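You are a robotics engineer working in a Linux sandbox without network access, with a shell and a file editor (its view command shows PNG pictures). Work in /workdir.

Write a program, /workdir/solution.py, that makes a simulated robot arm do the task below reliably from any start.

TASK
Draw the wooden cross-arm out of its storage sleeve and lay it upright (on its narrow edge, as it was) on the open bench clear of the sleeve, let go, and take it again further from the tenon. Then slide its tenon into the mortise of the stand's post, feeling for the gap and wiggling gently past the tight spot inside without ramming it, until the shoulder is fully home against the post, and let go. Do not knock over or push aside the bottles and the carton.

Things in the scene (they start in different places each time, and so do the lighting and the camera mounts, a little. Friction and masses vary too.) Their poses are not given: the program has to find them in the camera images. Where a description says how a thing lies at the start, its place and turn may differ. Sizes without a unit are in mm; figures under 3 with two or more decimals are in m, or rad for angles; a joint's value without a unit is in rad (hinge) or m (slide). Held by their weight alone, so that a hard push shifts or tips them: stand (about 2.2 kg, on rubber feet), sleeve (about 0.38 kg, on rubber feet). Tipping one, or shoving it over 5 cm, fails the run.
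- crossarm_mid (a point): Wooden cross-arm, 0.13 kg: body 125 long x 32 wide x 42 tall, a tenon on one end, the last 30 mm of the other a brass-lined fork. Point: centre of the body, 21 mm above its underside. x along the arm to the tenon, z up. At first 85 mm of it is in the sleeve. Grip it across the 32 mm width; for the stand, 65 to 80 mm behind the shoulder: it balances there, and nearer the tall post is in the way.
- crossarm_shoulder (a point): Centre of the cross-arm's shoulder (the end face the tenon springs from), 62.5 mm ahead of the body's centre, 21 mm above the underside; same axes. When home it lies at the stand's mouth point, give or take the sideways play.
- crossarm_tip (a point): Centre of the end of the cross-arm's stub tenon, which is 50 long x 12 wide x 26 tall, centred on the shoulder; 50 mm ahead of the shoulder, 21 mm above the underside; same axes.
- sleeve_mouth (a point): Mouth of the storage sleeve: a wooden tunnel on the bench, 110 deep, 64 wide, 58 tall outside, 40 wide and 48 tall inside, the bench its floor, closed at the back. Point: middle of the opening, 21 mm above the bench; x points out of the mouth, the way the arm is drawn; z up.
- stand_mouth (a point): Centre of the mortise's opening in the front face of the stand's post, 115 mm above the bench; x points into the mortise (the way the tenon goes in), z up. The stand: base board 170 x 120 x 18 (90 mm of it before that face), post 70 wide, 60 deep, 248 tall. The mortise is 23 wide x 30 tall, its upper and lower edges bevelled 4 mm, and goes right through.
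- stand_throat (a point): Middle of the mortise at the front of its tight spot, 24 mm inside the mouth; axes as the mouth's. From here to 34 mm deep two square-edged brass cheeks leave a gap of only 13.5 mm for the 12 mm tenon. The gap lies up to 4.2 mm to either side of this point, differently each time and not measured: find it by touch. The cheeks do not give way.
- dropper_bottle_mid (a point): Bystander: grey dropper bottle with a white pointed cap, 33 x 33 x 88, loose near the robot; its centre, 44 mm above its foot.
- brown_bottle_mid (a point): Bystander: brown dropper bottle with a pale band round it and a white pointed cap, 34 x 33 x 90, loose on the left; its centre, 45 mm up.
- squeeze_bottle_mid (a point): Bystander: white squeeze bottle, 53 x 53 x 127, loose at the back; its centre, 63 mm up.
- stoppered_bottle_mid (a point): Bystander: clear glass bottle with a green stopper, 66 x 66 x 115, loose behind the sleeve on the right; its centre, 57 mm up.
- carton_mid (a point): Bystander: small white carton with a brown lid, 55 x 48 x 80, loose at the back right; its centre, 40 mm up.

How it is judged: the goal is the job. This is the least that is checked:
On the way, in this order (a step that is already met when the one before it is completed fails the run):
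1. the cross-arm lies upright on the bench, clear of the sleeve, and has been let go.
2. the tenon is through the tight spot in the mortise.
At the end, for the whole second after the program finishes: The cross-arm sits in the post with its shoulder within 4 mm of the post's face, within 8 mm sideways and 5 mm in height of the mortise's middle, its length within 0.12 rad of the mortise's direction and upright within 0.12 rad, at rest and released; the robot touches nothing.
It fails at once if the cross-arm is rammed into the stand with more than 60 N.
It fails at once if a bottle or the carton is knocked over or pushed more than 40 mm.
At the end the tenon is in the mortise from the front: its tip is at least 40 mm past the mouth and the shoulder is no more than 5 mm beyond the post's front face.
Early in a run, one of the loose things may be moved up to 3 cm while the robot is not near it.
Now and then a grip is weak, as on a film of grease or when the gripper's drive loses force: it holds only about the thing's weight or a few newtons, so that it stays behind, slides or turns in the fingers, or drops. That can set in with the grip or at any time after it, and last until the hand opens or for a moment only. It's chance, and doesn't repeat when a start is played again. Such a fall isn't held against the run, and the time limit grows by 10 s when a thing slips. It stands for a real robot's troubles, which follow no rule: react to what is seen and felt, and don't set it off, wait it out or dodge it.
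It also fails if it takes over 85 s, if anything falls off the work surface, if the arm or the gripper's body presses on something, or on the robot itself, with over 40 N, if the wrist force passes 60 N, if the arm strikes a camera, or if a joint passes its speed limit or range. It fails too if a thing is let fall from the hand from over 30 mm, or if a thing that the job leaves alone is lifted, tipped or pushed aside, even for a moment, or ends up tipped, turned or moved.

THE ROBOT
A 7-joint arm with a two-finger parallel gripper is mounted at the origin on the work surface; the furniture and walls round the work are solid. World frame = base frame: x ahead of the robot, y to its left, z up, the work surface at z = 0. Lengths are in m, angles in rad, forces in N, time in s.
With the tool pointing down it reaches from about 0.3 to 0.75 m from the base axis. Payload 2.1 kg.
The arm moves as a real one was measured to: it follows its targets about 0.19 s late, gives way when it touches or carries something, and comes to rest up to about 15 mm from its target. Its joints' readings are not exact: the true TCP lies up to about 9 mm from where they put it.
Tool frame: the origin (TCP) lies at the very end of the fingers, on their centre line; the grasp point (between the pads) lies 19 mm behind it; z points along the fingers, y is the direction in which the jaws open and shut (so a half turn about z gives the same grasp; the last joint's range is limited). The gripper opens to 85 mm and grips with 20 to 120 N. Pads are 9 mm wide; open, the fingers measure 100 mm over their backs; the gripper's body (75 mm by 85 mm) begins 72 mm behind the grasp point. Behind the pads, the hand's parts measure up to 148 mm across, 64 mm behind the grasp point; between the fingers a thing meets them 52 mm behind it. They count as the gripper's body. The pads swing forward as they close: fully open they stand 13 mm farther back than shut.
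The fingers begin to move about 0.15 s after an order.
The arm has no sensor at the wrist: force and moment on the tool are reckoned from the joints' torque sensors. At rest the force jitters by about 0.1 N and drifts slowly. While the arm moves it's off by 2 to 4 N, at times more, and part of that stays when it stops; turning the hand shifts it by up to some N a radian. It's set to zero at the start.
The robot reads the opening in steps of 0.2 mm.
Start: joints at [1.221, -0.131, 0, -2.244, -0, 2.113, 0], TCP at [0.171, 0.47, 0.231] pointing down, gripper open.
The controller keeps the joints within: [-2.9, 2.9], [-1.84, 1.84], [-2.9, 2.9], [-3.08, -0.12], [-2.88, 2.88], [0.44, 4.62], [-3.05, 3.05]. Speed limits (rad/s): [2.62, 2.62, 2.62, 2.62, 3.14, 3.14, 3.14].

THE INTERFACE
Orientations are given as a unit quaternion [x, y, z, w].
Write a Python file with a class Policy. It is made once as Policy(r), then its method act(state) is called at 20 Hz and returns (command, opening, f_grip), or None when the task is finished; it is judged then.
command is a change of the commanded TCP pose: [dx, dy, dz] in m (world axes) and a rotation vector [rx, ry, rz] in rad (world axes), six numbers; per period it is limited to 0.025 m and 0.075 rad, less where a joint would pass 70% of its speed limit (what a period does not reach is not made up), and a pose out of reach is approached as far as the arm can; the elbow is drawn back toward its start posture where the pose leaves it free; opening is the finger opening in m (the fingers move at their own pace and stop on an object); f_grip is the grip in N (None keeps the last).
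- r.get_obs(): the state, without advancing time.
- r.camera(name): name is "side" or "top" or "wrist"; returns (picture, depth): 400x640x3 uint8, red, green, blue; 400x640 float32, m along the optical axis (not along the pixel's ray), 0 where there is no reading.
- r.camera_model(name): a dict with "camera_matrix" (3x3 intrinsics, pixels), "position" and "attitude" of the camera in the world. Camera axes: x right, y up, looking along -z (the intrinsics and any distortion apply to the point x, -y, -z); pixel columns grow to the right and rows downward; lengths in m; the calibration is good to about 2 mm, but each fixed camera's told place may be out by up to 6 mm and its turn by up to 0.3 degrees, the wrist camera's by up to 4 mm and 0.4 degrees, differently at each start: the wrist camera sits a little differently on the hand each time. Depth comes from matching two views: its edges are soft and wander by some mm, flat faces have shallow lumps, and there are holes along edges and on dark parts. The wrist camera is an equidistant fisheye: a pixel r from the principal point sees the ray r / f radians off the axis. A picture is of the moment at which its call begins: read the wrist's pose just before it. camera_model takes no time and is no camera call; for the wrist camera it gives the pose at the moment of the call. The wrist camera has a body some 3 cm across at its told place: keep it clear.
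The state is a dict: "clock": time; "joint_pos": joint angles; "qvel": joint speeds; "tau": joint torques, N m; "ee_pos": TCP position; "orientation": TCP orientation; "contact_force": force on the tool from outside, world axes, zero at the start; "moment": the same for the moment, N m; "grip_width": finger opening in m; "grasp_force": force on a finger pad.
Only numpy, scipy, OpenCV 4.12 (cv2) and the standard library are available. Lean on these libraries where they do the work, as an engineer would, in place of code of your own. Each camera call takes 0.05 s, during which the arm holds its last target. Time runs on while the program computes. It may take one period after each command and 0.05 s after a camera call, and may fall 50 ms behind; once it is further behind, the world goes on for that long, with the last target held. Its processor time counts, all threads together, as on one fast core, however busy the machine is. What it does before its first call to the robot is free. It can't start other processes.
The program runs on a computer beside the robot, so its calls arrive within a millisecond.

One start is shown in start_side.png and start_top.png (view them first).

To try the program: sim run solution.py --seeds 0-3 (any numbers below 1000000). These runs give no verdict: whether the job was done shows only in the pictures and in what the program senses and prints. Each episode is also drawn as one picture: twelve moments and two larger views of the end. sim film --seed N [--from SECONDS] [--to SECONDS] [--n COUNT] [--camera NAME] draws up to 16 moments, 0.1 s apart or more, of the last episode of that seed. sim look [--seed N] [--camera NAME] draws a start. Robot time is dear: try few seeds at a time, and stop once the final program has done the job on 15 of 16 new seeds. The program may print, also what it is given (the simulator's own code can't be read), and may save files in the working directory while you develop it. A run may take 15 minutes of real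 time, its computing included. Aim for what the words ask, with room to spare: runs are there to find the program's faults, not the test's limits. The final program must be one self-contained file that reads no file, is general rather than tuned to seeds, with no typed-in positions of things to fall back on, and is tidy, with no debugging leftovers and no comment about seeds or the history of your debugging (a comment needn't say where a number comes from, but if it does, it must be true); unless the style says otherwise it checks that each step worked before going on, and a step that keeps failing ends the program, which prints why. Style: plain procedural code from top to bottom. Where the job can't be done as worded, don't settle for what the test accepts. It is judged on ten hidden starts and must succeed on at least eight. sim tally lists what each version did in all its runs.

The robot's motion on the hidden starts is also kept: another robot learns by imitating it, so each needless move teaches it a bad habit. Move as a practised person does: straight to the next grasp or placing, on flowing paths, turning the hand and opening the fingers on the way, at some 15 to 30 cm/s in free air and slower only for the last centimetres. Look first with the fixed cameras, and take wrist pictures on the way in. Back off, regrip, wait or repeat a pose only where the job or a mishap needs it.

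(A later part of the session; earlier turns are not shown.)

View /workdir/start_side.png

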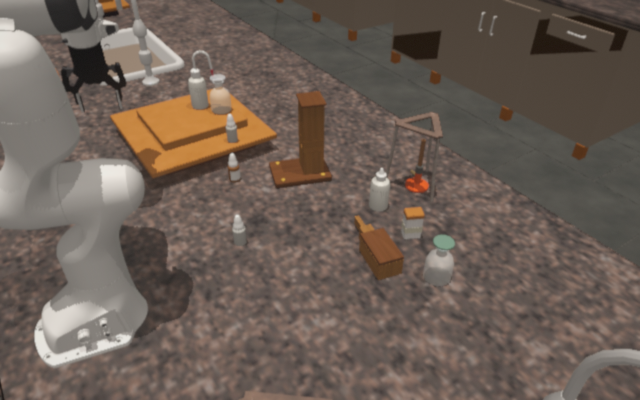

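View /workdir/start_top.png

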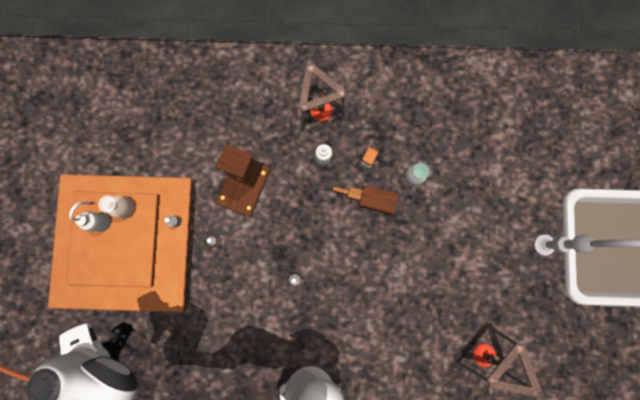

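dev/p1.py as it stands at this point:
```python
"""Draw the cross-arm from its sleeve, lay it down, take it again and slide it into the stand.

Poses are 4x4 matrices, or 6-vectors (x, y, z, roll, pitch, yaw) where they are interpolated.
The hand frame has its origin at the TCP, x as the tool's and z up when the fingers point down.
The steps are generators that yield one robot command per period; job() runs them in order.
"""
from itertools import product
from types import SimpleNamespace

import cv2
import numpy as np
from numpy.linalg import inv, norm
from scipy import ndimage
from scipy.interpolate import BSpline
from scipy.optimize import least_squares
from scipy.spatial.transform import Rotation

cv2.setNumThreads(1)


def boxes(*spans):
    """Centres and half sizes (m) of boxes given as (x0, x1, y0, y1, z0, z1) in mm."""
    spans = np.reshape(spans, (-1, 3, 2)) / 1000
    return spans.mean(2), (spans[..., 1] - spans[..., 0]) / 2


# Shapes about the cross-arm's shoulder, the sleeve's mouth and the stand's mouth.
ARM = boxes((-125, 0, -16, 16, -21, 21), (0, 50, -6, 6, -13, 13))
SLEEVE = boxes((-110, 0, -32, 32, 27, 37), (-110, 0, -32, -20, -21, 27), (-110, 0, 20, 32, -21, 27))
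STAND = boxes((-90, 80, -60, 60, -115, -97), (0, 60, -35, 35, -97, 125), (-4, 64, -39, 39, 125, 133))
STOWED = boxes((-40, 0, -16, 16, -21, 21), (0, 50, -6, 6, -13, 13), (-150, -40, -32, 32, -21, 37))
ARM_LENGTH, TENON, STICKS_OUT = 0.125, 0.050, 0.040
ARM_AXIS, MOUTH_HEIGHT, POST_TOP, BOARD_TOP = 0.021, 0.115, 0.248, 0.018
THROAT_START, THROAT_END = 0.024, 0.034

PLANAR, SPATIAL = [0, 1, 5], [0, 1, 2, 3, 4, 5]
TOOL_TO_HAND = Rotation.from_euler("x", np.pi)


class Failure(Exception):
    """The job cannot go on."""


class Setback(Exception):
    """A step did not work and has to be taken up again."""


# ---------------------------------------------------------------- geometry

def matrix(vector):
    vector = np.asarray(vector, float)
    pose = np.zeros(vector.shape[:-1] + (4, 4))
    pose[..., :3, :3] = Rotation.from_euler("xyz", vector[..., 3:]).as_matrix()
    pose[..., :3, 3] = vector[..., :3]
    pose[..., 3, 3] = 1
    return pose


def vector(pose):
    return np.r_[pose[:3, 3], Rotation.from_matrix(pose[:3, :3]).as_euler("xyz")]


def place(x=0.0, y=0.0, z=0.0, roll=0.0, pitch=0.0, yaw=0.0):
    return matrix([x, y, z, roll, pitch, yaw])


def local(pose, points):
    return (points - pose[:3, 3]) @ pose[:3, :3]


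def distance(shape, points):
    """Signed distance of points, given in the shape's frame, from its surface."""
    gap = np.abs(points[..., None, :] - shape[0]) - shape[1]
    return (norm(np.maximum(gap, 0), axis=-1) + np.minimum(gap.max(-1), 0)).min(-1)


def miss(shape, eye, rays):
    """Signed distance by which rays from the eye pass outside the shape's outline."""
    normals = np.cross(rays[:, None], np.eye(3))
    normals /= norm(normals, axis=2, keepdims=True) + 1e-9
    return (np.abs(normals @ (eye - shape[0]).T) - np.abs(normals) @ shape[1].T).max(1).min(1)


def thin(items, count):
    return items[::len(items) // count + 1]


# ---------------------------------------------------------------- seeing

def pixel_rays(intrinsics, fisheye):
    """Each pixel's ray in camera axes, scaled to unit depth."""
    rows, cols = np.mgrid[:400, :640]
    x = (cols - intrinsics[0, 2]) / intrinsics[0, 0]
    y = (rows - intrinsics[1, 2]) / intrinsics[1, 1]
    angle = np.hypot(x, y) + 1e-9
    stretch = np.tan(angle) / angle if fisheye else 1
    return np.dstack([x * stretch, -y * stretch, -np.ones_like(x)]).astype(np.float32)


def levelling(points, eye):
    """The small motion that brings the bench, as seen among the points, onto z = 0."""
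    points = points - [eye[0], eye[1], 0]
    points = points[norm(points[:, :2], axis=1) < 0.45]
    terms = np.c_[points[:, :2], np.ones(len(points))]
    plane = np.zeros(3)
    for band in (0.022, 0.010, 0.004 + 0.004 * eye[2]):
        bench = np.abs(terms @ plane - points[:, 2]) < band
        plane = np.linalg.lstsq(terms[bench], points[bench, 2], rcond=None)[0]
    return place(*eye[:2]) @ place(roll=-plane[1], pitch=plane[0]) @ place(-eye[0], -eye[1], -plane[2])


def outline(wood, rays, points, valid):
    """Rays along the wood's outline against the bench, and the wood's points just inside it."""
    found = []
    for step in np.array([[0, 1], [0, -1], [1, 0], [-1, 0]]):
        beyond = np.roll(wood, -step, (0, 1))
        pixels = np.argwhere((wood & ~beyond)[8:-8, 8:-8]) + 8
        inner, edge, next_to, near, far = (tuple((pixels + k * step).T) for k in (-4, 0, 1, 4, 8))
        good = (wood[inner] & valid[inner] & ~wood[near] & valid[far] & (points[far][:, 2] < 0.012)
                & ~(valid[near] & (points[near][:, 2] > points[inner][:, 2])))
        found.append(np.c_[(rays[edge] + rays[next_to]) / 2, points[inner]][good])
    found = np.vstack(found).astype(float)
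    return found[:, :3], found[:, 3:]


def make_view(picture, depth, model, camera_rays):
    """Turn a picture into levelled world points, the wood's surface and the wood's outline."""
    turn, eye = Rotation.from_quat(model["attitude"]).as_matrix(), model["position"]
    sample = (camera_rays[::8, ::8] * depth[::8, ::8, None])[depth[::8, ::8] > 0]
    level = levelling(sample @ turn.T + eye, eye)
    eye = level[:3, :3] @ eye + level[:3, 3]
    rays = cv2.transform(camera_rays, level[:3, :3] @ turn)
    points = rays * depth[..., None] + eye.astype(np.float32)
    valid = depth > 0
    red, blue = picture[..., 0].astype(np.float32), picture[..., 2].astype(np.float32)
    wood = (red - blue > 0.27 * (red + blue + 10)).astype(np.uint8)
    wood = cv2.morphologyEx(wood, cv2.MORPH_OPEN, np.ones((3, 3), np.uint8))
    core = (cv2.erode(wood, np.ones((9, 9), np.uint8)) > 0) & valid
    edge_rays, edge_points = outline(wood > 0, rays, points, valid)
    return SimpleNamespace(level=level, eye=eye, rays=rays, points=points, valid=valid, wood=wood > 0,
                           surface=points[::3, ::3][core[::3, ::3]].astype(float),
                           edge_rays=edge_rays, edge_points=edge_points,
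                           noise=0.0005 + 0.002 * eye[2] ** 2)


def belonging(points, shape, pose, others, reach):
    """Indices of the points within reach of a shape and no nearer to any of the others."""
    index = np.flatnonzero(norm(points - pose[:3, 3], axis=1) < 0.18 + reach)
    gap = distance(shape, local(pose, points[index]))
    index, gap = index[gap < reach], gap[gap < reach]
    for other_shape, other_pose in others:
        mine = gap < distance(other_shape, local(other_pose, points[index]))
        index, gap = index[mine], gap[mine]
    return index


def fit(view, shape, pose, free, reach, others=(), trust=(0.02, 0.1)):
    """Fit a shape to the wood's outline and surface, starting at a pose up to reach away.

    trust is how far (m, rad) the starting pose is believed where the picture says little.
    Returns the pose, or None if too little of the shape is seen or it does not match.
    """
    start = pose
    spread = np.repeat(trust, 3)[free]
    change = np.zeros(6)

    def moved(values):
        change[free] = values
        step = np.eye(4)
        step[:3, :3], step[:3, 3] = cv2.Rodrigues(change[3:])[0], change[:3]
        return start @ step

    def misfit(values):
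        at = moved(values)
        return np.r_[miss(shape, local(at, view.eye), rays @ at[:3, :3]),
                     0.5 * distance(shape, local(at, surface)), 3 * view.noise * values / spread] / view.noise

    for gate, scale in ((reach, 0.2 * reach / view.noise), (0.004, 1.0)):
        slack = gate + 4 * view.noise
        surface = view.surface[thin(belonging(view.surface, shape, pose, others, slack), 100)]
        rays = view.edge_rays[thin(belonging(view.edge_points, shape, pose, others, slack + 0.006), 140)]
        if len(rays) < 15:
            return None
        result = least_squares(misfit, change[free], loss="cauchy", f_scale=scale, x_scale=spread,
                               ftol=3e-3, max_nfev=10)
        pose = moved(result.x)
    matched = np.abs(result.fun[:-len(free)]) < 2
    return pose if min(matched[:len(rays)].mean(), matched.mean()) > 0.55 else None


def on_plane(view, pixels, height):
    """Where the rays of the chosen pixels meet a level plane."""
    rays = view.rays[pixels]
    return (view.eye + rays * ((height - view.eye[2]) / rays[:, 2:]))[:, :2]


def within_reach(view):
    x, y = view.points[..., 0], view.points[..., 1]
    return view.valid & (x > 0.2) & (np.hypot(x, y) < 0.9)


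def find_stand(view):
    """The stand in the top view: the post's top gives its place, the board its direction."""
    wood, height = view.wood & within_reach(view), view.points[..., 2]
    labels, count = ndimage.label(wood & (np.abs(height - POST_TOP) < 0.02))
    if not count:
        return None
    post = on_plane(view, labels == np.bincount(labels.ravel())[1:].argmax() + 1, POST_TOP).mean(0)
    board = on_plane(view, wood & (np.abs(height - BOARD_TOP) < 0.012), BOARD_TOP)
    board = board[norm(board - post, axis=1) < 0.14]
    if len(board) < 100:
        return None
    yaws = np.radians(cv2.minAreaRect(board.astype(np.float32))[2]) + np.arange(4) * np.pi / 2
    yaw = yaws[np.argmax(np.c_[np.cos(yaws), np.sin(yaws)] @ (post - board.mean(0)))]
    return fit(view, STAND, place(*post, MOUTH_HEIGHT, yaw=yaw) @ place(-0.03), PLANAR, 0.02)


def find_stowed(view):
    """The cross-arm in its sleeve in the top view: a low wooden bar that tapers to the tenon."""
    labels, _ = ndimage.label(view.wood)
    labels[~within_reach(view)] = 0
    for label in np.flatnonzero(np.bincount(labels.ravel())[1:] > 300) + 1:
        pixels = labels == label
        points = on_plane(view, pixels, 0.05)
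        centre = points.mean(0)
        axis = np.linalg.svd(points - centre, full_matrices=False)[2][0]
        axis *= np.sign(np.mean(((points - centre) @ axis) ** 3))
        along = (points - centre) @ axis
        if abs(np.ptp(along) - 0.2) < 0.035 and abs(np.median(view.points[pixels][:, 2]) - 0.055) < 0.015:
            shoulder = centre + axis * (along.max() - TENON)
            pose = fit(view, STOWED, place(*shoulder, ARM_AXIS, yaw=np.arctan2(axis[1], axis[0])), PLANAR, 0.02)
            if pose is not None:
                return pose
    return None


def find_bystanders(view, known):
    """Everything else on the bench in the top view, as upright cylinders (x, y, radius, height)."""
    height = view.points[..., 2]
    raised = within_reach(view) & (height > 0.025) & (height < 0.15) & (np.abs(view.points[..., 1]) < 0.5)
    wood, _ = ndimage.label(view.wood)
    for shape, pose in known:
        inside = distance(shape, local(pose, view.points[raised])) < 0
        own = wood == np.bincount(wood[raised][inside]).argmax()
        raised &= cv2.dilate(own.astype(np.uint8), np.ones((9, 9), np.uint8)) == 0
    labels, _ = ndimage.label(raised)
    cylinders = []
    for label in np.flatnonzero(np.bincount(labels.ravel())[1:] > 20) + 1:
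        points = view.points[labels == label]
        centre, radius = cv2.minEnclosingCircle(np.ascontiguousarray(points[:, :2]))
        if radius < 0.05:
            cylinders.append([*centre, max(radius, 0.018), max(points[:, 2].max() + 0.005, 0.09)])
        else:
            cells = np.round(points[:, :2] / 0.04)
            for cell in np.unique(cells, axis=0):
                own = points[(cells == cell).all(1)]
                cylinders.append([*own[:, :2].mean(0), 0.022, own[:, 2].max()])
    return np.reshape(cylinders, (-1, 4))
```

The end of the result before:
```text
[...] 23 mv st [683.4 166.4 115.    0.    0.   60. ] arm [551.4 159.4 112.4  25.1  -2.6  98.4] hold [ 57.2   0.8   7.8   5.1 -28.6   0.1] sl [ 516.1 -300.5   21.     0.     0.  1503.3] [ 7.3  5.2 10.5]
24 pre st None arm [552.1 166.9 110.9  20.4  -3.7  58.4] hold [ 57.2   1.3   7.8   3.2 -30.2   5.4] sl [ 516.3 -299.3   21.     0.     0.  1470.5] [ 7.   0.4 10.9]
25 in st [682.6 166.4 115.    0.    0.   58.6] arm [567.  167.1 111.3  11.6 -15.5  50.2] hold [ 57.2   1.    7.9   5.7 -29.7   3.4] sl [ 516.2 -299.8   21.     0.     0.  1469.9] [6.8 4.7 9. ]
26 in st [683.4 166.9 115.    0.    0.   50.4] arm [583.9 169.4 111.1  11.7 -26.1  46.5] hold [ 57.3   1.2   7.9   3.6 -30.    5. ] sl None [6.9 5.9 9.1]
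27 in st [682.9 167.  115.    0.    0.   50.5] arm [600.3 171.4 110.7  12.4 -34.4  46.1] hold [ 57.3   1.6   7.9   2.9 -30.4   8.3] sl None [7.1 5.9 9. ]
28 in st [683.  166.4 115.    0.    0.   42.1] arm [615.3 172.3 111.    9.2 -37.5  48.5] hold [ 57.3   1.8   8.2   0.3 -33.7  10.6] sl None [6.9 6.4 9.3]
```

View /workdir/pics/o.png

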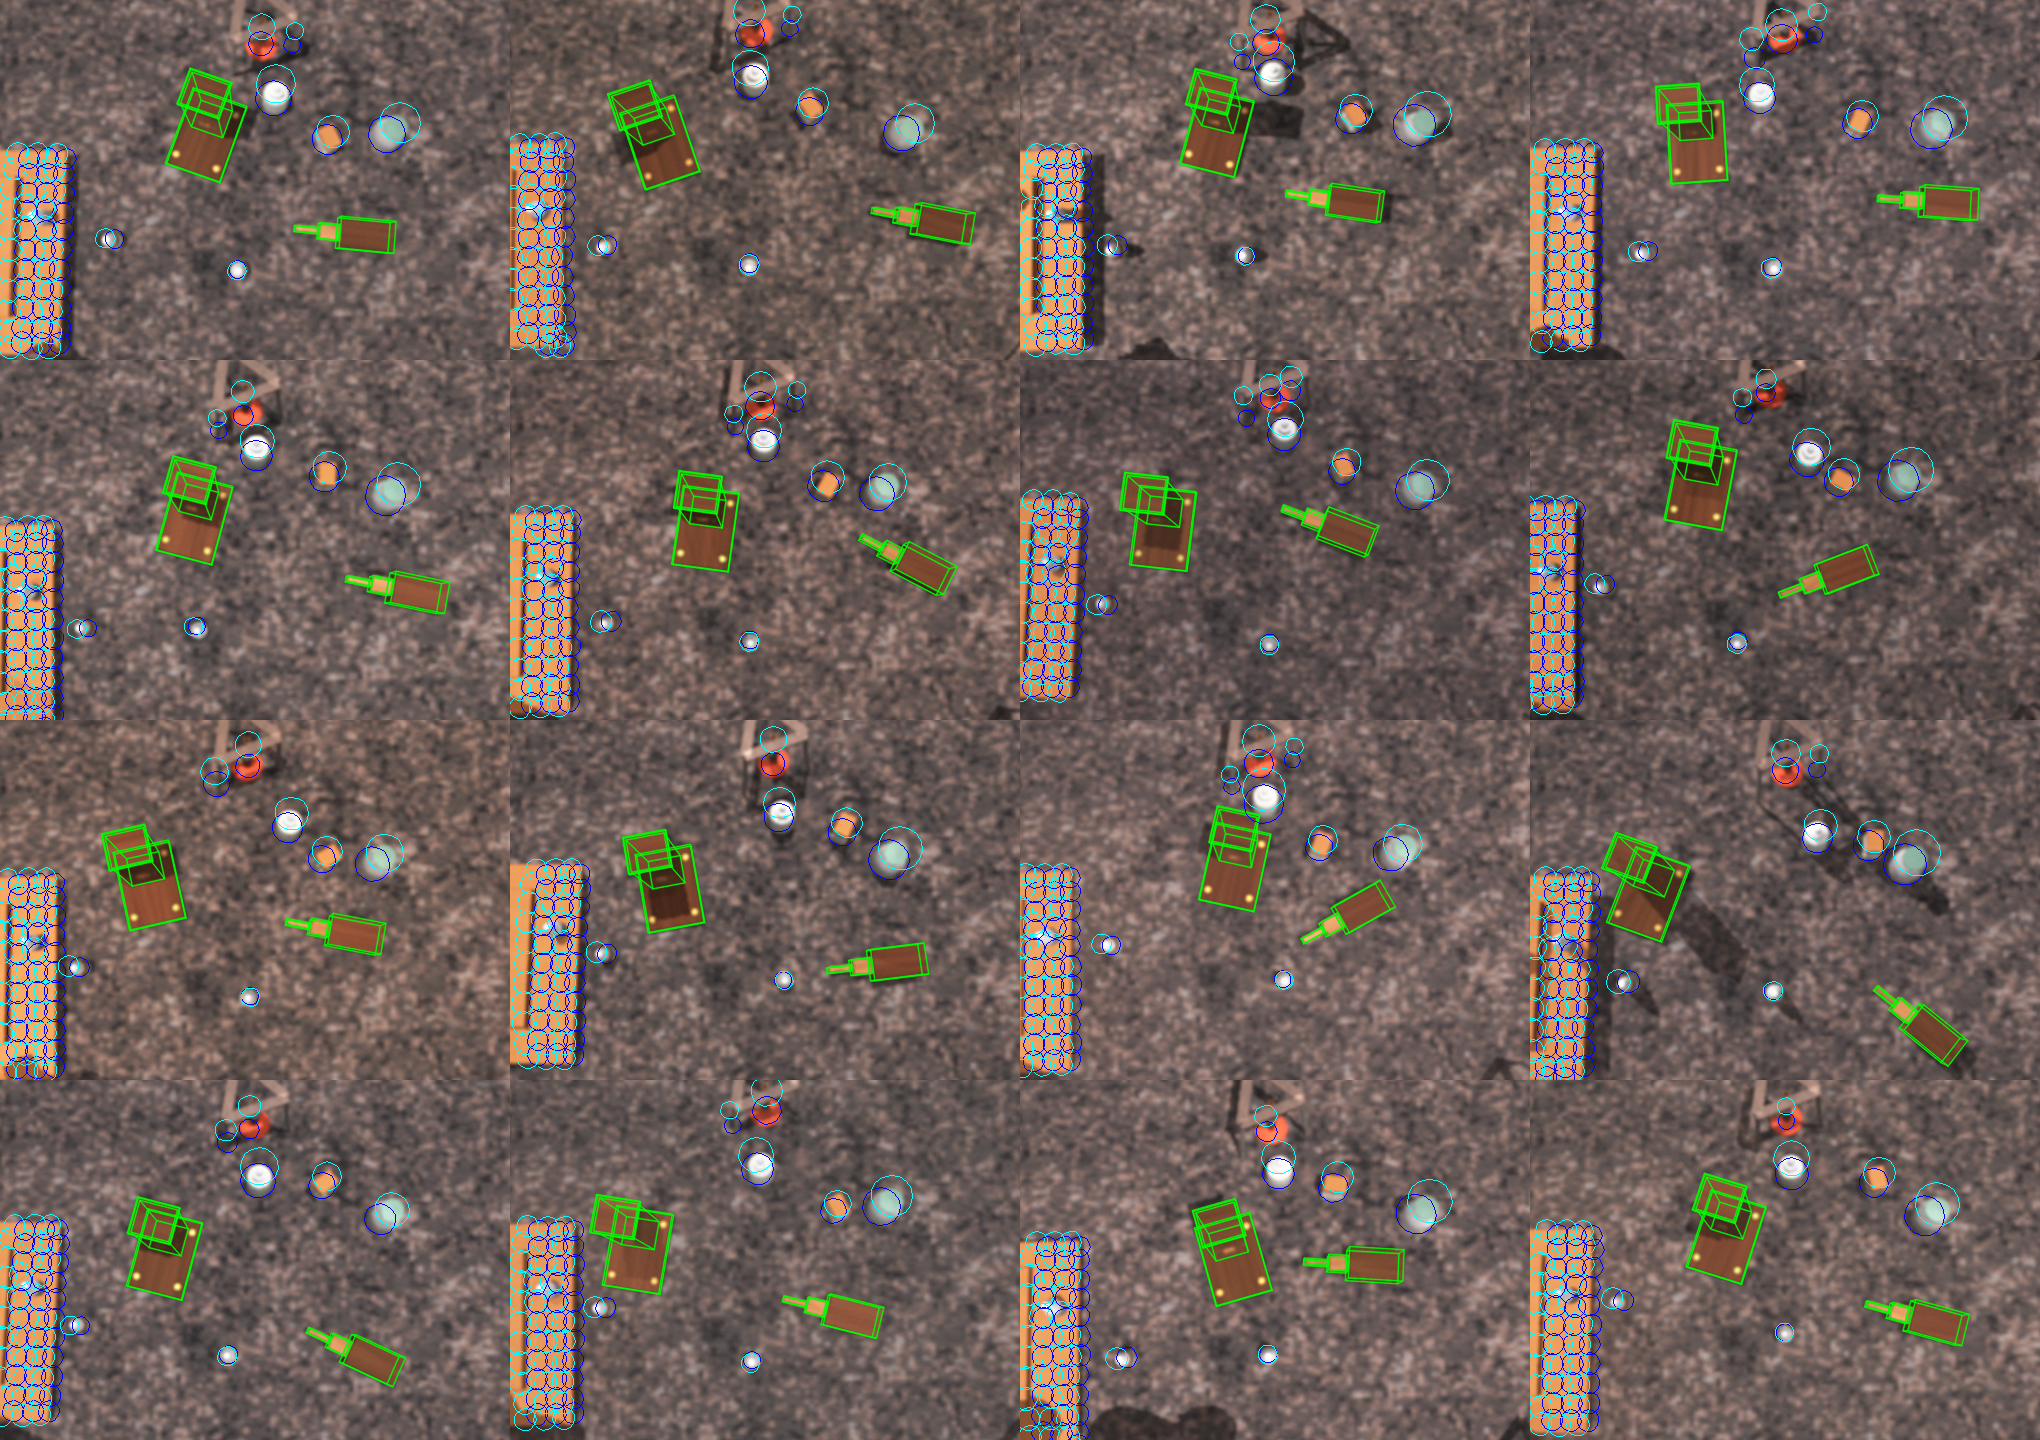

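```bash
cd /workdir/dev; cat > p2.py <<'E'


def look(bot, name):
    """Take a picture. A wrist picture also renews the levelling of the robot's own readings."""
    bot.state = bot.robot.get_obs()
    model = bot.robot.camera_model(name)
    if name not in bot.rays:
        bot.rays[name] = pixel_rays(model["camera_matrix"], name == "wrist")
    view = make_view(*bot.robot.camera(name), model, bot.rays[name])
    if name == "wrist":
        bot.level, bot.looked = view.level, bot.state["clock"]
    view.hand = hand(bot)
    return view


def survey(bot):
    """Find everything with the top camera."""
    for _ in range(3):
        view = look(bot, "top")
        stand, arm = find_stand(view), find_stowed(view)
        if stand is not None and arm is not None:
            return SimpleNamespace(stand=stand, stand_from_top=stand, arm=arm, sleeve=arm @ place(-STICKS_OUT),
                                   bystanders=find_bystanders(view, [(STAND, stand), (STOWED, arm)]),
                                   hold=None, arm_seen=-1.0, stand_seen=-1.0, touched=False, laid=False)
    raise Failure("the top camera does not show the stand and the cross-arm in its sleeve")


def recheck_stand(bot, scene):
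    """Look from the top whether the stand has been moved since the wrist camera saw it."""
    stand = find_stand(look(bot, "top"))
    if stand is not None:
        old, new, believed = scene.stand_from_top[:2, 3], stand[:2, 3], scene.stand[:2, 3]
        if norm(new - old) > 0.006 and norm(believed - old) < norm(believed - new):
            scene.stand = stand
        scene.stand_from_top = stand


def track_bystanders(view, scene):
    """Move each cylinder onto its thing's upper part wherever the wrist camera shows that well."""
    points = view.points[::2, ::2]
    height = np.ascontiguousarray(points[..., 2])
    smooth = cv2.morphologyEx(height, cv2.MORPH_GRADIENT, np.ones((3, 3), np.uint8)) < 0.02
    points = points[smooth & view.valid[::2, ::2] & (height > 0.05) & (height < 0.15)]
    points = points[(np.abs(local(view.hand, points) - [0, 0, 0.09]) > [0.05, 0.09, 0.11]).any(1)]
    for cylinder in scene.bystanders[scene.bystanders[:, 3] >= 0.09]:
        index = np.flatnonzero((scene.bystanders == cylinder).all(1))
        upper = points[(np.abs(points[:, 2] - cylinder[3] + 0.015) < 0.022)
                       & (norm(points[:, :2] - cylinder[:2], axis=1) < cylinder[2] + 0.04)]
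        if len(upper) > 25:
            centre, radius = cv2.minEnclosingCircle(np.ascontiguousarray(upper[:, :2]))
            if 0.55 * cylinder[2] < radius < 1.25 * cylinder[2]:
                scene.bystanders[index, :2] = centre


def watch_bench(bot, scene):
    """On the way to a grasp: renew the places of whatever the wrist camera passes."""
    view = look(bot, "wrist")
    if not scene.touched:
        stand = fit(view, STAND, scene.stand, PLANAR, 0.04, [(STOWED, scene.arm)], least=80)
        scene.stand = scene.stand if stand is None else stand
        track_bystanders(view, scene)
        if scene.arm_seen < 0:
            arm = fit(view, STOWED, scene.arm, PLANAR, 0.045, [(STAND, scene.stand)], least=70)
            if arm is None:
                return
            scene.arm, scene.sleeve = arm, arm @ place(-STICKS_OUT)
    if not scene.laid:
        sleeve = fit(view, SLEEVE, scene.sleeve, PLANAR, 0.015, [(ARM, scene.arm)], least=50)
        scene.sleeve = scene.sleeve if sleeve is None else sleeve
    arm = fit(view, ARM, scene.arm, SPATIAL if scene.touched else PLANAR, 0.015, fixtures(scene), least=30)
    if arm is not None:
        scene.arm, scene.arm_seen = arm, bot.looked


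def watch_grip(bot, scene, leeway):
    """While holding: measure how the cross-arm sits in the hand and, near it, where the stand is."""
    view = look(bot, "wrist")
    arm = fit(view, ARM, view.hand @ scene.hold, SPATIAL, 0.02, fixtures(scene), least=30)
    if arm is None:
        raise Setback("the cross-arm is not where the hand should have it")
    scene.arm, scene.arm_seen, scene.hold = arm, bot.looked, inv(view.hand) @ arm
    grip = local(arm, view.hand[:3, 3])
    if not leeway[0] < -grip[0] < leeway[1] or grip[2] > 0.002 or abs(vector(scene.hold)[4]) > 0.2:
        raise Setback("the cross-arm has slipped in the fingers")
    if scene.laid and -0.1 < tip_in_stand(scene, arm)[0] < 0.01:
        stand = fit(view, STAND, scene.stand, PLANAR, 0.02, [(ARM, arm)], trust=(0.01, 0.004))
        if stand is not None:
            scene.stand, scene.stand_seen = stand, bot.looked


def fixtures(scene):
    return [(SLEEVE, scene.sleeve), (STAND, scene.stand)]


def tip_in_stand(scene, arm):
    return local(scene.stand, (arm @ place(TENON))[:3, 3])


# ---------------------------------------------------------------- planning

def spline(controls, count=60):
    """Poses along a curve that leaves and arrives along its control polygon and rounds its corners."""
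    knots = np.r_[0, 0, np.linspace(0, 1, len(controls) - 1), 1, 1]
    return BSpline(knots, np.array(controls), 2)(np.linspace(0, 1, count))


def path_marks(path):
    """Distance along a path, with turning counted as travel."""
    steps = np.diff(path, axis=0)
    return np.r_[0, np.cumsum(np.hypot(norm(steps[:, :3], axis=1), TURN_RADIUS * norm(steps[:, 3:], axis=1)))]


def hand_balls(opening, hold=None):
    """Balls (x, y, z, radius) that cover the hand, its camera, the wrist and any held cross-arm."""
    finger = opening / 2
    balls = [(0, 0, 0.115, 0.05), (0, 0, 0.165, 0.048), (0, 0, 0.23, 0.052), (0, 0, 0.29, 0.06),
             (0.045, -0.045, 0.225, 0.03), (-0.072, -0.022, 0.17, 0.028)]
    for side in (-1, 1):
        balls += [(0, side * (finger + 0.003), 0.009, 0.008), (0, side * (finger + 0.005), 0.028, 0.011),
                  (0, side * (finger + 0.011), 0.055, 0.018), (0, side * (0.6 * finger + 0.028), 0.085, 0.021)]
    if hold is not None:
        for x, radius in [(x, 0.02) for x in np.linspace(-0.11, -0.014, 5)] + [(0.02, 0.012), (0.041, 0.012)]:
            balls.append((*(hold @ [x, 0, 0, 1])[:3], radius))
    return np.array(balls)


def crowding(scene, hands, balls, wood):
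    """A cost (m) for coming close to bystanders and to the given wooden things at these hand poses."""
    centres = balls[:, :3] @ hands[:, :3, :3].transpose(0, 2, 1) + hands[:, None, :3, 3]
    cost = 0.0
    for shape, pose in wood:
        gap = (distance(shape, local(pose, centres)) - balls[:, 3]).min(1)
        cost += 0.1 * np.sum(np.maximum(1 - gap / 0.015, 0) ** 2)
    near = scene.bystanders[norm(hands[:, None, :2, 3] - scene.bystanders[:, :2], axis=2).min(0) < 0.19]
    if len(near):
        beside = norm(centres[:, :, None, :2] - near[:, :2], axis=3) - near[:, 2]
        above = centres[:, :, None, 2] - near[:, 3]
        gap = np.hypot(np.maximum(beside, 0), np.maximum(above, 0)) + np.minimum(np.maximum(beside, above), 0)
        gap = (gap - balls[:, 3, None]).min((1, 2))
        cost += 0.3 * np.sum(np.maximum(1 - gap / 0.028, 0) ** 2)
    return cost


def cheapest(options, effort, risk):
    """The option with the least effort plus risk; risk is only worked out while it can matter."""
    best, lowest = None, np.inf
    efforts = [effort(option) for option in options]
    for index in np.argsort(efforts):
        if efforts[index] >= lowest:
            break
        cost = efforts[index] + risk(options[index])
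        if cost < lowest:
            best, lowest = options[index], cost
    return best


def clearest_path(scene, options, balls):
    """The best of several hand paths, each given by its control poses."""
    return spline(cheapest([np.array(controls) for controls in options],
                           lambda controls: path_marks(controls)[-1],
                           lambda controls: crowding(scene, matrix(spline(controls, 24)), balls, fixtures(scene))))


def grip_pose(arm, behind):
    """The hand's pose for gripping the body this far behind the shoulder."""
    return arm @ place(-behind, 0, -GRIP_DEPTH)


def plan_reach(scene, start, goal):
    """From anywhere to a grasp, coming down on it from above."""
    offset = vector(inv(matrix(goal)) @ matrix(start))
    if abs(offset[0]) < 0.12 and abs(offset[1]) < 0.009 and abs(offset[2]) < 0.03 and abs(offset[5]) < 0.12:
        return spline([start, (start + goal) / 2, goal])
    options = []
    for height, inward in product((0.13, 0.19, 0.26), (0, 0.06, 0.12)):
        rise = start + UP * np.clip(0.1 - start[2], 0, None)
        middle = (start + goal) / 2
        middle[:2] *= 1 - inward / norm(middle[:2])
        middle[2] = max(height, min(start[2], 0.21))
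        over = goal + UP * (height - goal[2] if norm(offset[:2]) > 0.1 else 0.07)
        options.append([start, rise, middle, over, goal + 0.05 * UP, goal] if norm(offset[:2]) > 0.1
                       else [start, rise, over, goal])
    return clearest_path(scene, options, hand_balls(OPENING))


def plan_draw(scene):
    """The path of the cross-arm's rear end, in the sleeve's frame, out and down onto free bench.

    If something stands before the mouth, the tenon swings aside or rises as the body comes free.
    """
    start = vector(inv(scene.sleeve) @ scene.arm @ place(-ARM_LENGTH))
    to_hand = place(ARM_LENGTH) @ inv(scene.hold)
    holding, opened = hand_balls(0.032, scene.hold), hand_balls(OPENING)
    lying = hand_balls(OPENING, inv(grip_pose(np.eye(4), BALANCE_GRIP)))
    onward = vector(inv(scene.sleeve) @ scene.stand @ place(-0.13))
    options = []
    for turn, aside, swing, rise in product((0, -0.25, 0.25, -0.5, 0.5, -0.85, 0.85, -1.3, 1.3),
                                            (0, -0.04, 0.04, -0.08, 0.08), (0.4, 1), (0, 0.16)):
        veer = swing * np.clip(turn, -0.4, 0.4)
        end = np.array([max(0.045, 0.1 - 0.0625 * np.cos(turn)), aside, 0, 0, 0, turn])
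        inside = [[-0.045, 0, 0.002, 0, 0, 0], [-0.002, 0, 0.002, 0, -rise, veer], [0.018, 0, 0.004, 0, -rise, veer]]
        options.append(np.array([start, *(pose for pose in inside if pose[0] > start[0] + 0.005),
                                 end + [-0.002, 0, 0.007, 0, -rise, 0], end]))

    def effort(controls):
        left = onward - controls[-1]
        return path_marks(controls)[-1] + 0.3 * norm(left[:2]) + 0.4 * TURN_RADIUS * abs(left[5])

    def risk(controls):
        hands = scene.sleeve @ matrix(spline(controls, 14)) @ to_hand
        regrip = grip_pose(hands[-1] @ scene.hold, BALANCE_GRIP)
        twist = vector(hands[-1])[5] - np.arctan2(hands[-1, 1, 3], hands[-1, 0, 3])
        return (crowding(scene, hands, holding, [(STAND, scene.stand)])
                + 3 * crowding(scene, hands[-1:], opened, fixtures(scene))
                + 3 * crowding(scene, regrip[None], lying, fixtures(scene))
                + 5 * max(abs(twist) - MOST_TWIST, 0))

    return spline(cheapest(options, effort, risk))


def plan_carry(scene, start):
    """The hand's path that brings the tenon's tip in line before the mortise."""
    goal = vector(scene.stand @ place(-TENON - STANDOFF) @ inv(scene.hold))
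    back = np.r_[-scene.stand[:3, 0], 0, 0, 0]
    options = []
    for lift, arch, inward, turned in product((0.05, 0.12), (0, 0.03, 0.06), (0, 0.04, 0.09), (0.55, 0.85)):
        lined_up = goal + 0.035 * back
        middle = (start + lined_up) / 2 + inward * back
        middle[2], middle[5] = goal[2] + arch, start[5] + turned * (goal[5] - start[5])
        options.append([start, start + UP * lift, middle, lined_up + 0.5 * inward * back + 0.6 * arch * UP,
                        goal + 0.012 * back, goal])
    return clearest_path(scene, options, hand_balls(0.032, scene.hold))


def plan_set_down(scene, start):
    """The hand's path that puts the held cross-arm on the nearest free bench."""
    arm = vector(matrix(start) @ scene.hold)
    options = []
    for dx, dy, turn in product(np.linspace(-0.12, 0.06, 7), np.linspace(-0.16, 0.12, 8), (0, -0.6, 0.6)):
        goal = vector(place(arm[0] + dx, arm[1] + dy, ARM_AXIS, yaw=arm[5] + turn) @ inv(scene.hold))
        if norm(goal[:2]) > 0.33:
            options.append([start, goal + UP * (start[2] - goal[2]), goal + 0.4 * UP * (start[2] - goal[2]), goal])
    return clearest_path(scene, options, hand_balls(OPENING, scene.hold))


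# ---------------------------------------------------------------- moving

def hand(bot):
    """The hand's measured pose in the levelled world."""
    pose = np.eye(4)
    pose[:3, :3] = (Rotation.from_quat(bot.state["orientation"]) * TOOL_TO_HAND).as_matrix()
    pose[:3, 3] = bot.state["ee_pos"]
    return bot.level @ pose


def steer(bot, target, slack=None):
    """Command one period toward a hand pose and return the time since the last command.

    The arm's friction and sag are taken out by feedback on how far it is from where a
    merely late arm would be. There is no feedback along the direction slack.
    """
    bot.state = bot.robot.get_obs()
    elapsed, bot.steered = bot.state["clock"] - bot.steered, bot.state["clock"]
    first, second = bot.lagging - bot.target
    bot.lagging = bot.target + np.exp(-elapsed / LAG) * np.array([first, second + first * elapsed / LAG])
    error = bot.lagging[1] - vector(hand(bot))
    if slack is not None:
        error[:3] -= slack * (error[:3] @ slack)
    force = bot.state["contact_force"]
    yielding = np.r_[0.004 * (force - np.clip(force, -7, 7)), 0, 0, 0]
    bot.trim = np.clip(bot.trim + min(elapsed, 0.1) * (4 * error + yielding), -MOST_TRIM, MOST_TRIM)
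    bot.target = np.array(target)
    wanted = matrix(target + bot.trim + 0.7 * error)
    move = wanted[:3, 3] - bot.commanded[:3, 3]
    turn = Rotation.from_matrix(wanted[:3, :3] @ bot.commanded[:3, :3].T).as_rotvec()
    share = 1 / max(1, norm(move) / 0.024, norm(turn) / 0.072)
    bot.commanded[:3, 3] += share * move
    bot.commanded[:3, :3] = Rotation.from_rotvec(share * turn).as_matrix() @ bot.commanded[:3, :3]
    yield share * np.r_[move, turn], bot.opening, GRIP_FORCE


def rest_here(bot):
    """Make the hand's present pose its target, without a jump in what is commanded."""
    bot.target = vector(hand(bot))
    bot.lagging = np.array([bot.target, bot.target])
    bot.trim = vector(bot.commanded) - bot.target


def check_holding(bot):
    if bot.opening == 0 and bot.state["grip_width"] < 0.024:
        raise Setback("the fingers have lost the cross-arm")


def follow(bot, path, speed, to_hand=lambda pose: pose, watch=None, stop=True):
    """Move along a path, slowing toward its end and taking wrist pictures on the way.

    to_hand turns a pose of the path into the hand's. It may change with each picture,
    and such changes are blended in.
    """
    marks = path_marks(path)

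    def target(done):
        return vector(to_hand(matrix([np.interp(done, marks, column) for column in path.T])))

    done, pace, arrived = 0.0, 0.02, np.inf
    blend = bot.target - target(0)
    while True:
        if watch and bot.state["clock"] > bot.looked + LOOK_INTERVAL:
            blend += target(done)
            watch()
            blend -= target(done)
        now = bot.robot.get_obs()["clock"]
        elapsed = np.clip(now - bot.steered, PERIOD, 2 * PERIOD)
        left = marks[-1] - done
        pace = min(pace + ACCELERATION * elapsed, speed, 0.03 + 3.5 * max(left - 4 * norm(blend[:3]), 0))
        done += min(pace * elapsed, left)
        blend *= np.exp(-elapsed / 0.15)
        yield from steer(bot, target(done) + blend)
        check_holding(bot)
        if norm(bot.state["contact_force"]) > 22:
            raise Setback("the hand has met something")
        if done > marks[-1] - 1e-6:
            arrived = min(arrived, now)
            error = target(done) - vector(hand(bot))
            if not stop or now > arrived + 0.6 or (norm(error[:3]) < 0.0025 and norm(error[3:]) < 0.02):
                return


def let_go(bot, scene):
    bot.opening, scene.hold = OPENING, None
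    for _ in range(20):
        yield from steer(bot, bot.target)
        if bot.state["grip_width"] > 0.04:
            return rest_here(bot)
    raise Failure("the fingers do not open")


# ---------------------------------------------------------------- the steps

def take(bot, scene, behind, leeway):
    """Reach for the cross-arm and grip it this far behind the shoulder."""
    def goal():
        roll = vector(scene.arm)[3] if scene.arm[2, 3] > ARM_AXIS + 0.006 else 0
        return grip_pose(matrix(vector(scene.arm) * [1, 1, 1, 0, 1, 1] + [0, 0, 0, roll, 0, 0]), behind)

    planned = goal()
    path = plan_reach(scene, bot.target, vector(planned))
    yield from follow(bot, path, FREE_SPEED, lambda pose: goal() @ inv(planned) @ pose,
                      lambda: watch_bench(bot, scene))
    if bot.state["clock"] > scene.arm_seen + 1.0:
        raise Setback("the cross-arm is not where the hand has come to take it")
    bot.opening, scene.touched = 0.0, True
    yield from steer(bot, bot.target)
    recheck_stand(bot, scene)
    for _ in range(20):
        yield from steer(bot, bot.target)
        if bot.state["grip_width"] < 0.033:
            break
    yield from steer(bot, bot.target)
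    scene.hold = inv(hand(bot)) @ scene.arm
    check_holding(bot)
    watch_grip(bot, scene, leeway)


def draw_out(bot, scene):
    """Draw the cross-arm from the sleeve, lay it on the bench and let go."""
    yield from follow(bot, plan_draw(scene), DRAW_SPEED,
                      lambda rear: scene.sleeve @ rear @ place(ARM_LENGTH) @ inv(scene.hold),
                      lambda: watch_grip(bot, scene, FRONT_LEEWAY))
    scene.arm = hand(bot) @ scene.hold
    yield from let_go(bot, scene)
    watch_bench(bot, scene)
    if scene.arm_seen < bot.looked or not lies_clear(scene):
        raise Setback("the cross-arm does not lie upright and clear of the sleeve")
    scene.laid = True


def lies_clear(scene):
    axis = (scene.arm @ np.array([[x, 0, 0, 1] for x in np.linspace(-ARM_LENGTH, TENON, 8)]).T).T[:, :3]
    return (distance(SLEEVE, local(scene.sleeve, axis)).min() > 0.035 and scene.arm[2, 2] > np.cos(0.08)
            and abs(axis[:, 2].mean() - ARM_AXIS) < 0.005)


def carry(bot, scene):
    """Bring the tenon in line before the mortise."""
    stand, hold = scene.stand, scene.hold
    yield from follow(bot, plan_carry(scene, bot.target), CARRY_SPEED,
                      lambda pose: scene.stand @ inv(stand) @ pose @ hold @ inv(scene.hold),
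                      lambda: watch_grip(bot, scene, BALANCE_LEEWAY), stop=False)


def insert(bot, scene):
    """Slide the tenon in under a light push, feeling sideways whenever it is stopped."""
    hold = scene.hold
    aim = tip_in_stand(scene, matrix(bot.target) @ hold)
    tilt = vector(inv(scene.stand) @ matrix(bot.target) @ hold)[3:]
    zero = bot.state["contact_force"] @ scene.stand[:3, :3]
    trail, stopped_at, side, span = [], None, 0, 0.005
    deadline = bot.state["clock"] + INSERT_TIME
    while bot.state["clock"] < deadline:
        if bot.state["clock"] > bot.looked + LOOK_INTERVAL:
            watch_grip(bot, scene, BALANCE_LEEWAY)
            change = tip_in_stand(scene, hand(bot) @ scene.hold) - tip_in_stand(scene, hand(bot) @ hold)
            if aim[0] < 0 or norm(change) > 0.002:
                aim[0], hold = aim[0] + change[0], scene.hold
                stopped_at = None if stopped_at is None else stopped_at + change[0]
        elapsed = np.clip(bot.robot.get_obs()["clock"] - bot.steered, PERIOD, 2 * PERIOD)
        tip = tip_in_stand(scene, hand(bot) @ hold)
        force = bot.state["contact_force"] @ scene.stand[:3, :3]
        if tip[0] < -0.003:
            zero += 0.3 * (force - zero)
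        force = force - zero
        trail = trail[-3:] + [tip[0]]
        stopped = -force[0] > 0.6 * PUSH and len(trail) > 3 and trail[-1] - trail[0] < 0.0008
        if stopped and tip[0] > TENON - 0.003:
            return
        if stopped and stopped_at is None:
            stopped_at, side = tip[0], side or (1 if tip[1] < 0 else -1)
        if stopped_at is not None and tip[0] > stopped_at + 0.0015:
            stopped_at, aim[1] = None, tip[1]
        give = 0.002 * (force - np.clip(force, -1.5, 1.5))
        if tip[0] < -0.002:
            aim[1:] *= np.exp(-elapsed / 0.1)
        elif stopped_at is None:
            aim[1:] += elapsed * give[1:]
        else:
            if side * tip[1] > span or -side * force[1] > 4.5:
                side, span = -side, min(span + 0.001, 0.009)
            aim[1:] += elapsed * np.array([side * FEEL_SPEED, give[2]])
        next_stop = THROAT_START if tip[0] < THROAT_START + 0.003 else TENON
        fastest = np.clip(0.018 + 2 * (next_stop - aim[0]), 0.018, 0.04)
        if -0.008 < tip[0] < -0.002 and (norm(tip[1:]) > 0.0025 or scene.stand_seen < 0):
            fastest = 0.004
        aim[0] += elapsed * np.clip(0.006 * (PUSH + force[0]) * fastest / 0.018, -0.02, fastest)
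        tilt *= np.exp(-elapsed / 0.2)
        arm = scene.stand @ place(*aim, *tilt) @ place(-TENON)
        yield from steer(bot, vector(arm @ inv(hold)), scene.stand[:3, 0])
        check_holding(bot)
    raise Setback("the tenon does not go in")


def check_home(bot, scene):
    watch_bench(bot, scene)
    seat = vector(inv(scene.stand) @ scene.arm)
    print("seat", (seat * 1000).round(1))


def recover(bot, scene):
    raise Failure("no recovery")
    yield


def job(bot):
    scene = bot.scene = survey(bot)
    for attempt in range(ATTEMPTS):
        try:
            if attempt:
                yield from recover(bot, scene)
            if not scene.laid:
                yield from take(bot, scene, FRONT_GRIP, FRONT_LEEWAY)
                yield from draw_out(bot, scene)
            yield from take(bot, scene, BALANCE_GRIP, BALANCE_LEEWAY)
            if tip_in_stand(scene, scene.arm)[0] < 0 or scene.arm[2, 3] < 0.09:
                yield from carry(bot, scene)
            yield from insert(bot, scene)
            scene.arm = hand(bot) @ scene.hold
            print("held seat", (vector(inv(scene.stand) @ scene.arm) * 1000).round(1))
            yield from let_go(bot, scene)
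            check_home(bot, scene)
            away = bot.target + 0.06 * UP - np.r_[0.03 * scene.stand[:3, 0], 0, 0, 0]
            yield from follow(bot, spline([bot.target, bot.target + 0.03 * UP, away]), FREE_SPEED)
            check_home(bot, scene)
            print(f"done after {bot.state['clock']:.1f} s")
            return
        except Setback as setback:
            print(f"{bot.state['clock']:.1f} s: {setback}")
    raise Failure("too many setbacks")


class Policy:
    def __init__(self, r):
        state = r.get_obs()
        self.bot = SimpleNamespace(robot=r, state=state, rays={}, level=np.eye(4), opening=OPENING,
                                   looked=state["clock"], steered=state["clock"])
        self.bot.commanded = hand(self.bot)
        rest_here(self.bot)
        self.steps = job(self.bot)

    def act(self, state):
        self.bot.state = state
        try:
            return next(self.steps, None)
        except Failure as failure:
            print(f"stopped: {failure}")
            return None
E
python3 - <<'E'
a=open('p1.py').read()
a=a.replace('''PLANAR, SPATIAL =''','''# Grips: how far behind the shoulder, how far that may stray, and the TCP's depth under the axis.
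FRONT_GRIP, FRONT_LEEWAY = 0.016, (0.007, 0.030)
BALANCE_GRIP, BALANCE_LEEWAY = 0.073, (0.063, 0.086)
GRIP_DEPTH, OPENING, GRIP_FORCE = 0.010, 0.058, 100.0

PERIOD, LOOK_INTERVAL = 0.05, 0.27
LAG = 0.1                    # the arm follows like two lags of this time in a row
FREE_SPEED, CARRY_SPEED, DRAW_SPEED, FEEL_SPEED, ACCELERATION = 0.28, 0.27, 0.15, 0.007, 0.7
TURN_RADIUS = 0.18           # a turn of one radian counts as this much travel
MOST_TWIST = 2.75            # the hand's yaw from the arm's plane that the last joint allows
MOST_TRIM = np.array([0.025, 0.025, 0.025, 0.08, 0.08, 0.08])
STANDOFF, PUSH = 0.012, 4.0  # where the carry leaves the tip, and the push (N) that takes it in
INSERT_TIME, ATTEMPTS = 14.0, 7

UP = np.array([0, 0, 1.0, 0, 0, 0])
PLANAR, SPATIAL =''')
a=a.replace("trust=(0.02, 0.1)):","trust=(0.02, 0.1), least=15):").replace("if len(rays) < 15:","if len(rays) < least:").replace("or None if too little of the shape is seen or it does not match.","or None if fewer than least outline points are seen or they do not match.")
open('../solution.py','w').write(a+open('p2.py').read())
E
cat > wrap_tail.py <<'E'


import pickle, time, zlib
_P = Policy
class _R:
    def __init__(s, r): s.r=r; s.pics=[]; s.last=None
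    def get_obs(s): s.last=s.r.get_obs(); return s.last
    def camera_model(s,n): s.m=s.r.camera_model(n); return s.m
    def camera(s,n):
        p=s.r.camera(n); s.pics.append((n,s.last,s.m,p)); return p
class Policy(_P):
    def __init__(s, r):
        s.rr=_R(r); s.log=[]; super().__init__(s.rr)
    def act(s, st):
        t=time.process_time()
        try: c=super().act(st)
        except Exception:
            import traceback; print(traceback.format_exc()); c=None
        b=s.bot; g=s.steps; names=[]; loc={}
        while g is not None and getattr(g,'gi_frame',None) is not None:
            names.append(g.gi_code.co_name); L=g.gi_frame.f_locals
            if names[-1]=='job': s.scene=L.get('scene')
            if names[-1]=='insert': loc={k:np.copy(L[k]) for k in('aim','tip','force','side','stopped_at') if k in L}
            g=g.gi_yieldfrom
        sc=getattr(s,'scene',None)
        s.log.append(dict(st=b.state,hand=vector(hand(b)),target=b.target.copy(),lag=b.lagging[1].copy(),trim=b.trim.copy(),ph='/'.join(names[1:-1]),loc=loc,cpu=time.process_time()-t,
            sc=None if sc is None else {k:np.copy(v) if isinstance(v,np.ndarray) else v for k,v in vars(sc).items()}))
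        if c is None:
            fn='/workdir/data/r_%d.pkl'%int(abs(s.rr.pics[0][2]['position'][0])*1e9)
            pickle.dump((s.log,s.rr.pics),open(fn,'wb')); print('LOG',fn)
        return c
E
cat > go.sh <<'E'
#!/bin/bash
cd /workdir; cat solution.py dev/wrap_tail.py $2 > dev/run.py; sim run dev/run.py --seeds $1 > dev/last.log; grep -v LOG dev/last.log; cat dev/last.log >> dev/all.log
python3 - <<'P'
import re,os
for blk in re.split(r'(?m)^(?=seed \d+:)',open('/workdir/dev/last.log').read()):
    m=re.match(r'seed (\d+):',blk);f=re.search(r'LOG (\S+)',blk)
    if m and f: os.rename(f.group(1),'/workdir/data/run%s.pkl'%m.group(1))
P
E
chmod +x go.sh
cat > show.py <<'E'
import sys,pickle,numpy as np
sys.path.insert(0,'/workdir');from solution import vector,inv
np.set_printoptions(linewidth=250,suppress=True,formatter={'float':lambda x:'%6.1f'%x})
log,pics=pickle.load(open('/workdir/data/run%s.pkl'%sys.argv[1],'rb'))
t0,t1,k=(float(sys.argv[2]),float(sys.argv[3]),int(sys.argv[4])) if len(sys.argv)>2 else (0,99,4)
for l in log[::k]:
    s=l['st']
    if t0<=s['clock']<=t1:
        h=l['sc']['hold'] if l['sc'] else None
        if l['loc']:
            L=l['loc'];print('%5.2f ins aim'%s['clock'],L['aim']*1e3,'tip',L['tip']*1e3,'F',L['force'],L['side'],None if L['stopped_at'].item() is None else round(L['stopped_at']*1e3,1),'rot',(l['hand']-l['lag'])[3:]*1e3,'g%d'%s['grasp_force'],vector(h)*1e3)
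        else: print('%5.2f %-16s'%(s['clock'],l['ph'][:16]),l['hand'][[0,1,2,5]]*1e3,'e',(l['hand']-l['lag'])*1e3,'F',s['contact_force'],'%.1f %d'%(s['grip_width']*1e3,s['grasp_force']),'' if h is None else vector(h)[[0,1,2,4,5]]*1e3)
print('cpu',[(round(l['st']['clock'],1),round(l['cpu'],2)) for l in log if l['cpu']>.08])
E
./go.sh 3; python3 show.py 3 0 99 3
```

```text
seed 3: stopped at 15.65 s: the program stopped with an error, or used up its computing time (15.65 s, 0.05 s of it while the program computed)
  peaks (forces smoothed over 0.04 s; joint_speed as a share of its limit): {'wrist_N': 11.85, 'joint_speed': 0.48}
  printed:
    Traceback (most recent call last):
      File "/workdir/dev/run.py", line 798, in act
    OSError: [Errno 27] File too large
    held seat [-1.2  0.2  2.2 -2.5 10.3  4.2]
    seat [-4.100e+00 -1.200e+00 -1.900e+00  2.150e+01 -1.043e+02  1.000e-01]
    seat [  -5.6   -1.6   -2.2    3.7 -108.5    2.3]
    done after 15.6 s
seed 3 drawn, picture: /workdir/pics/film_20_3.png
1 run
Traceback (most recent call last):
  File "/workdir/dev/show.py", line 4, in <module>
    log,pics=pickle.load(open('/workdir/data/run%s.pkl'%sys.argv[1],'rb'))
                         ~~~~^^^^^^^^^^^^^^^^^^^^^^^^^^^^^^^^^^^^^^^^^^^^
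FileNotFoundError: [Errno 2] No such file or directory: '/workdir/data/run3.pkl'
```

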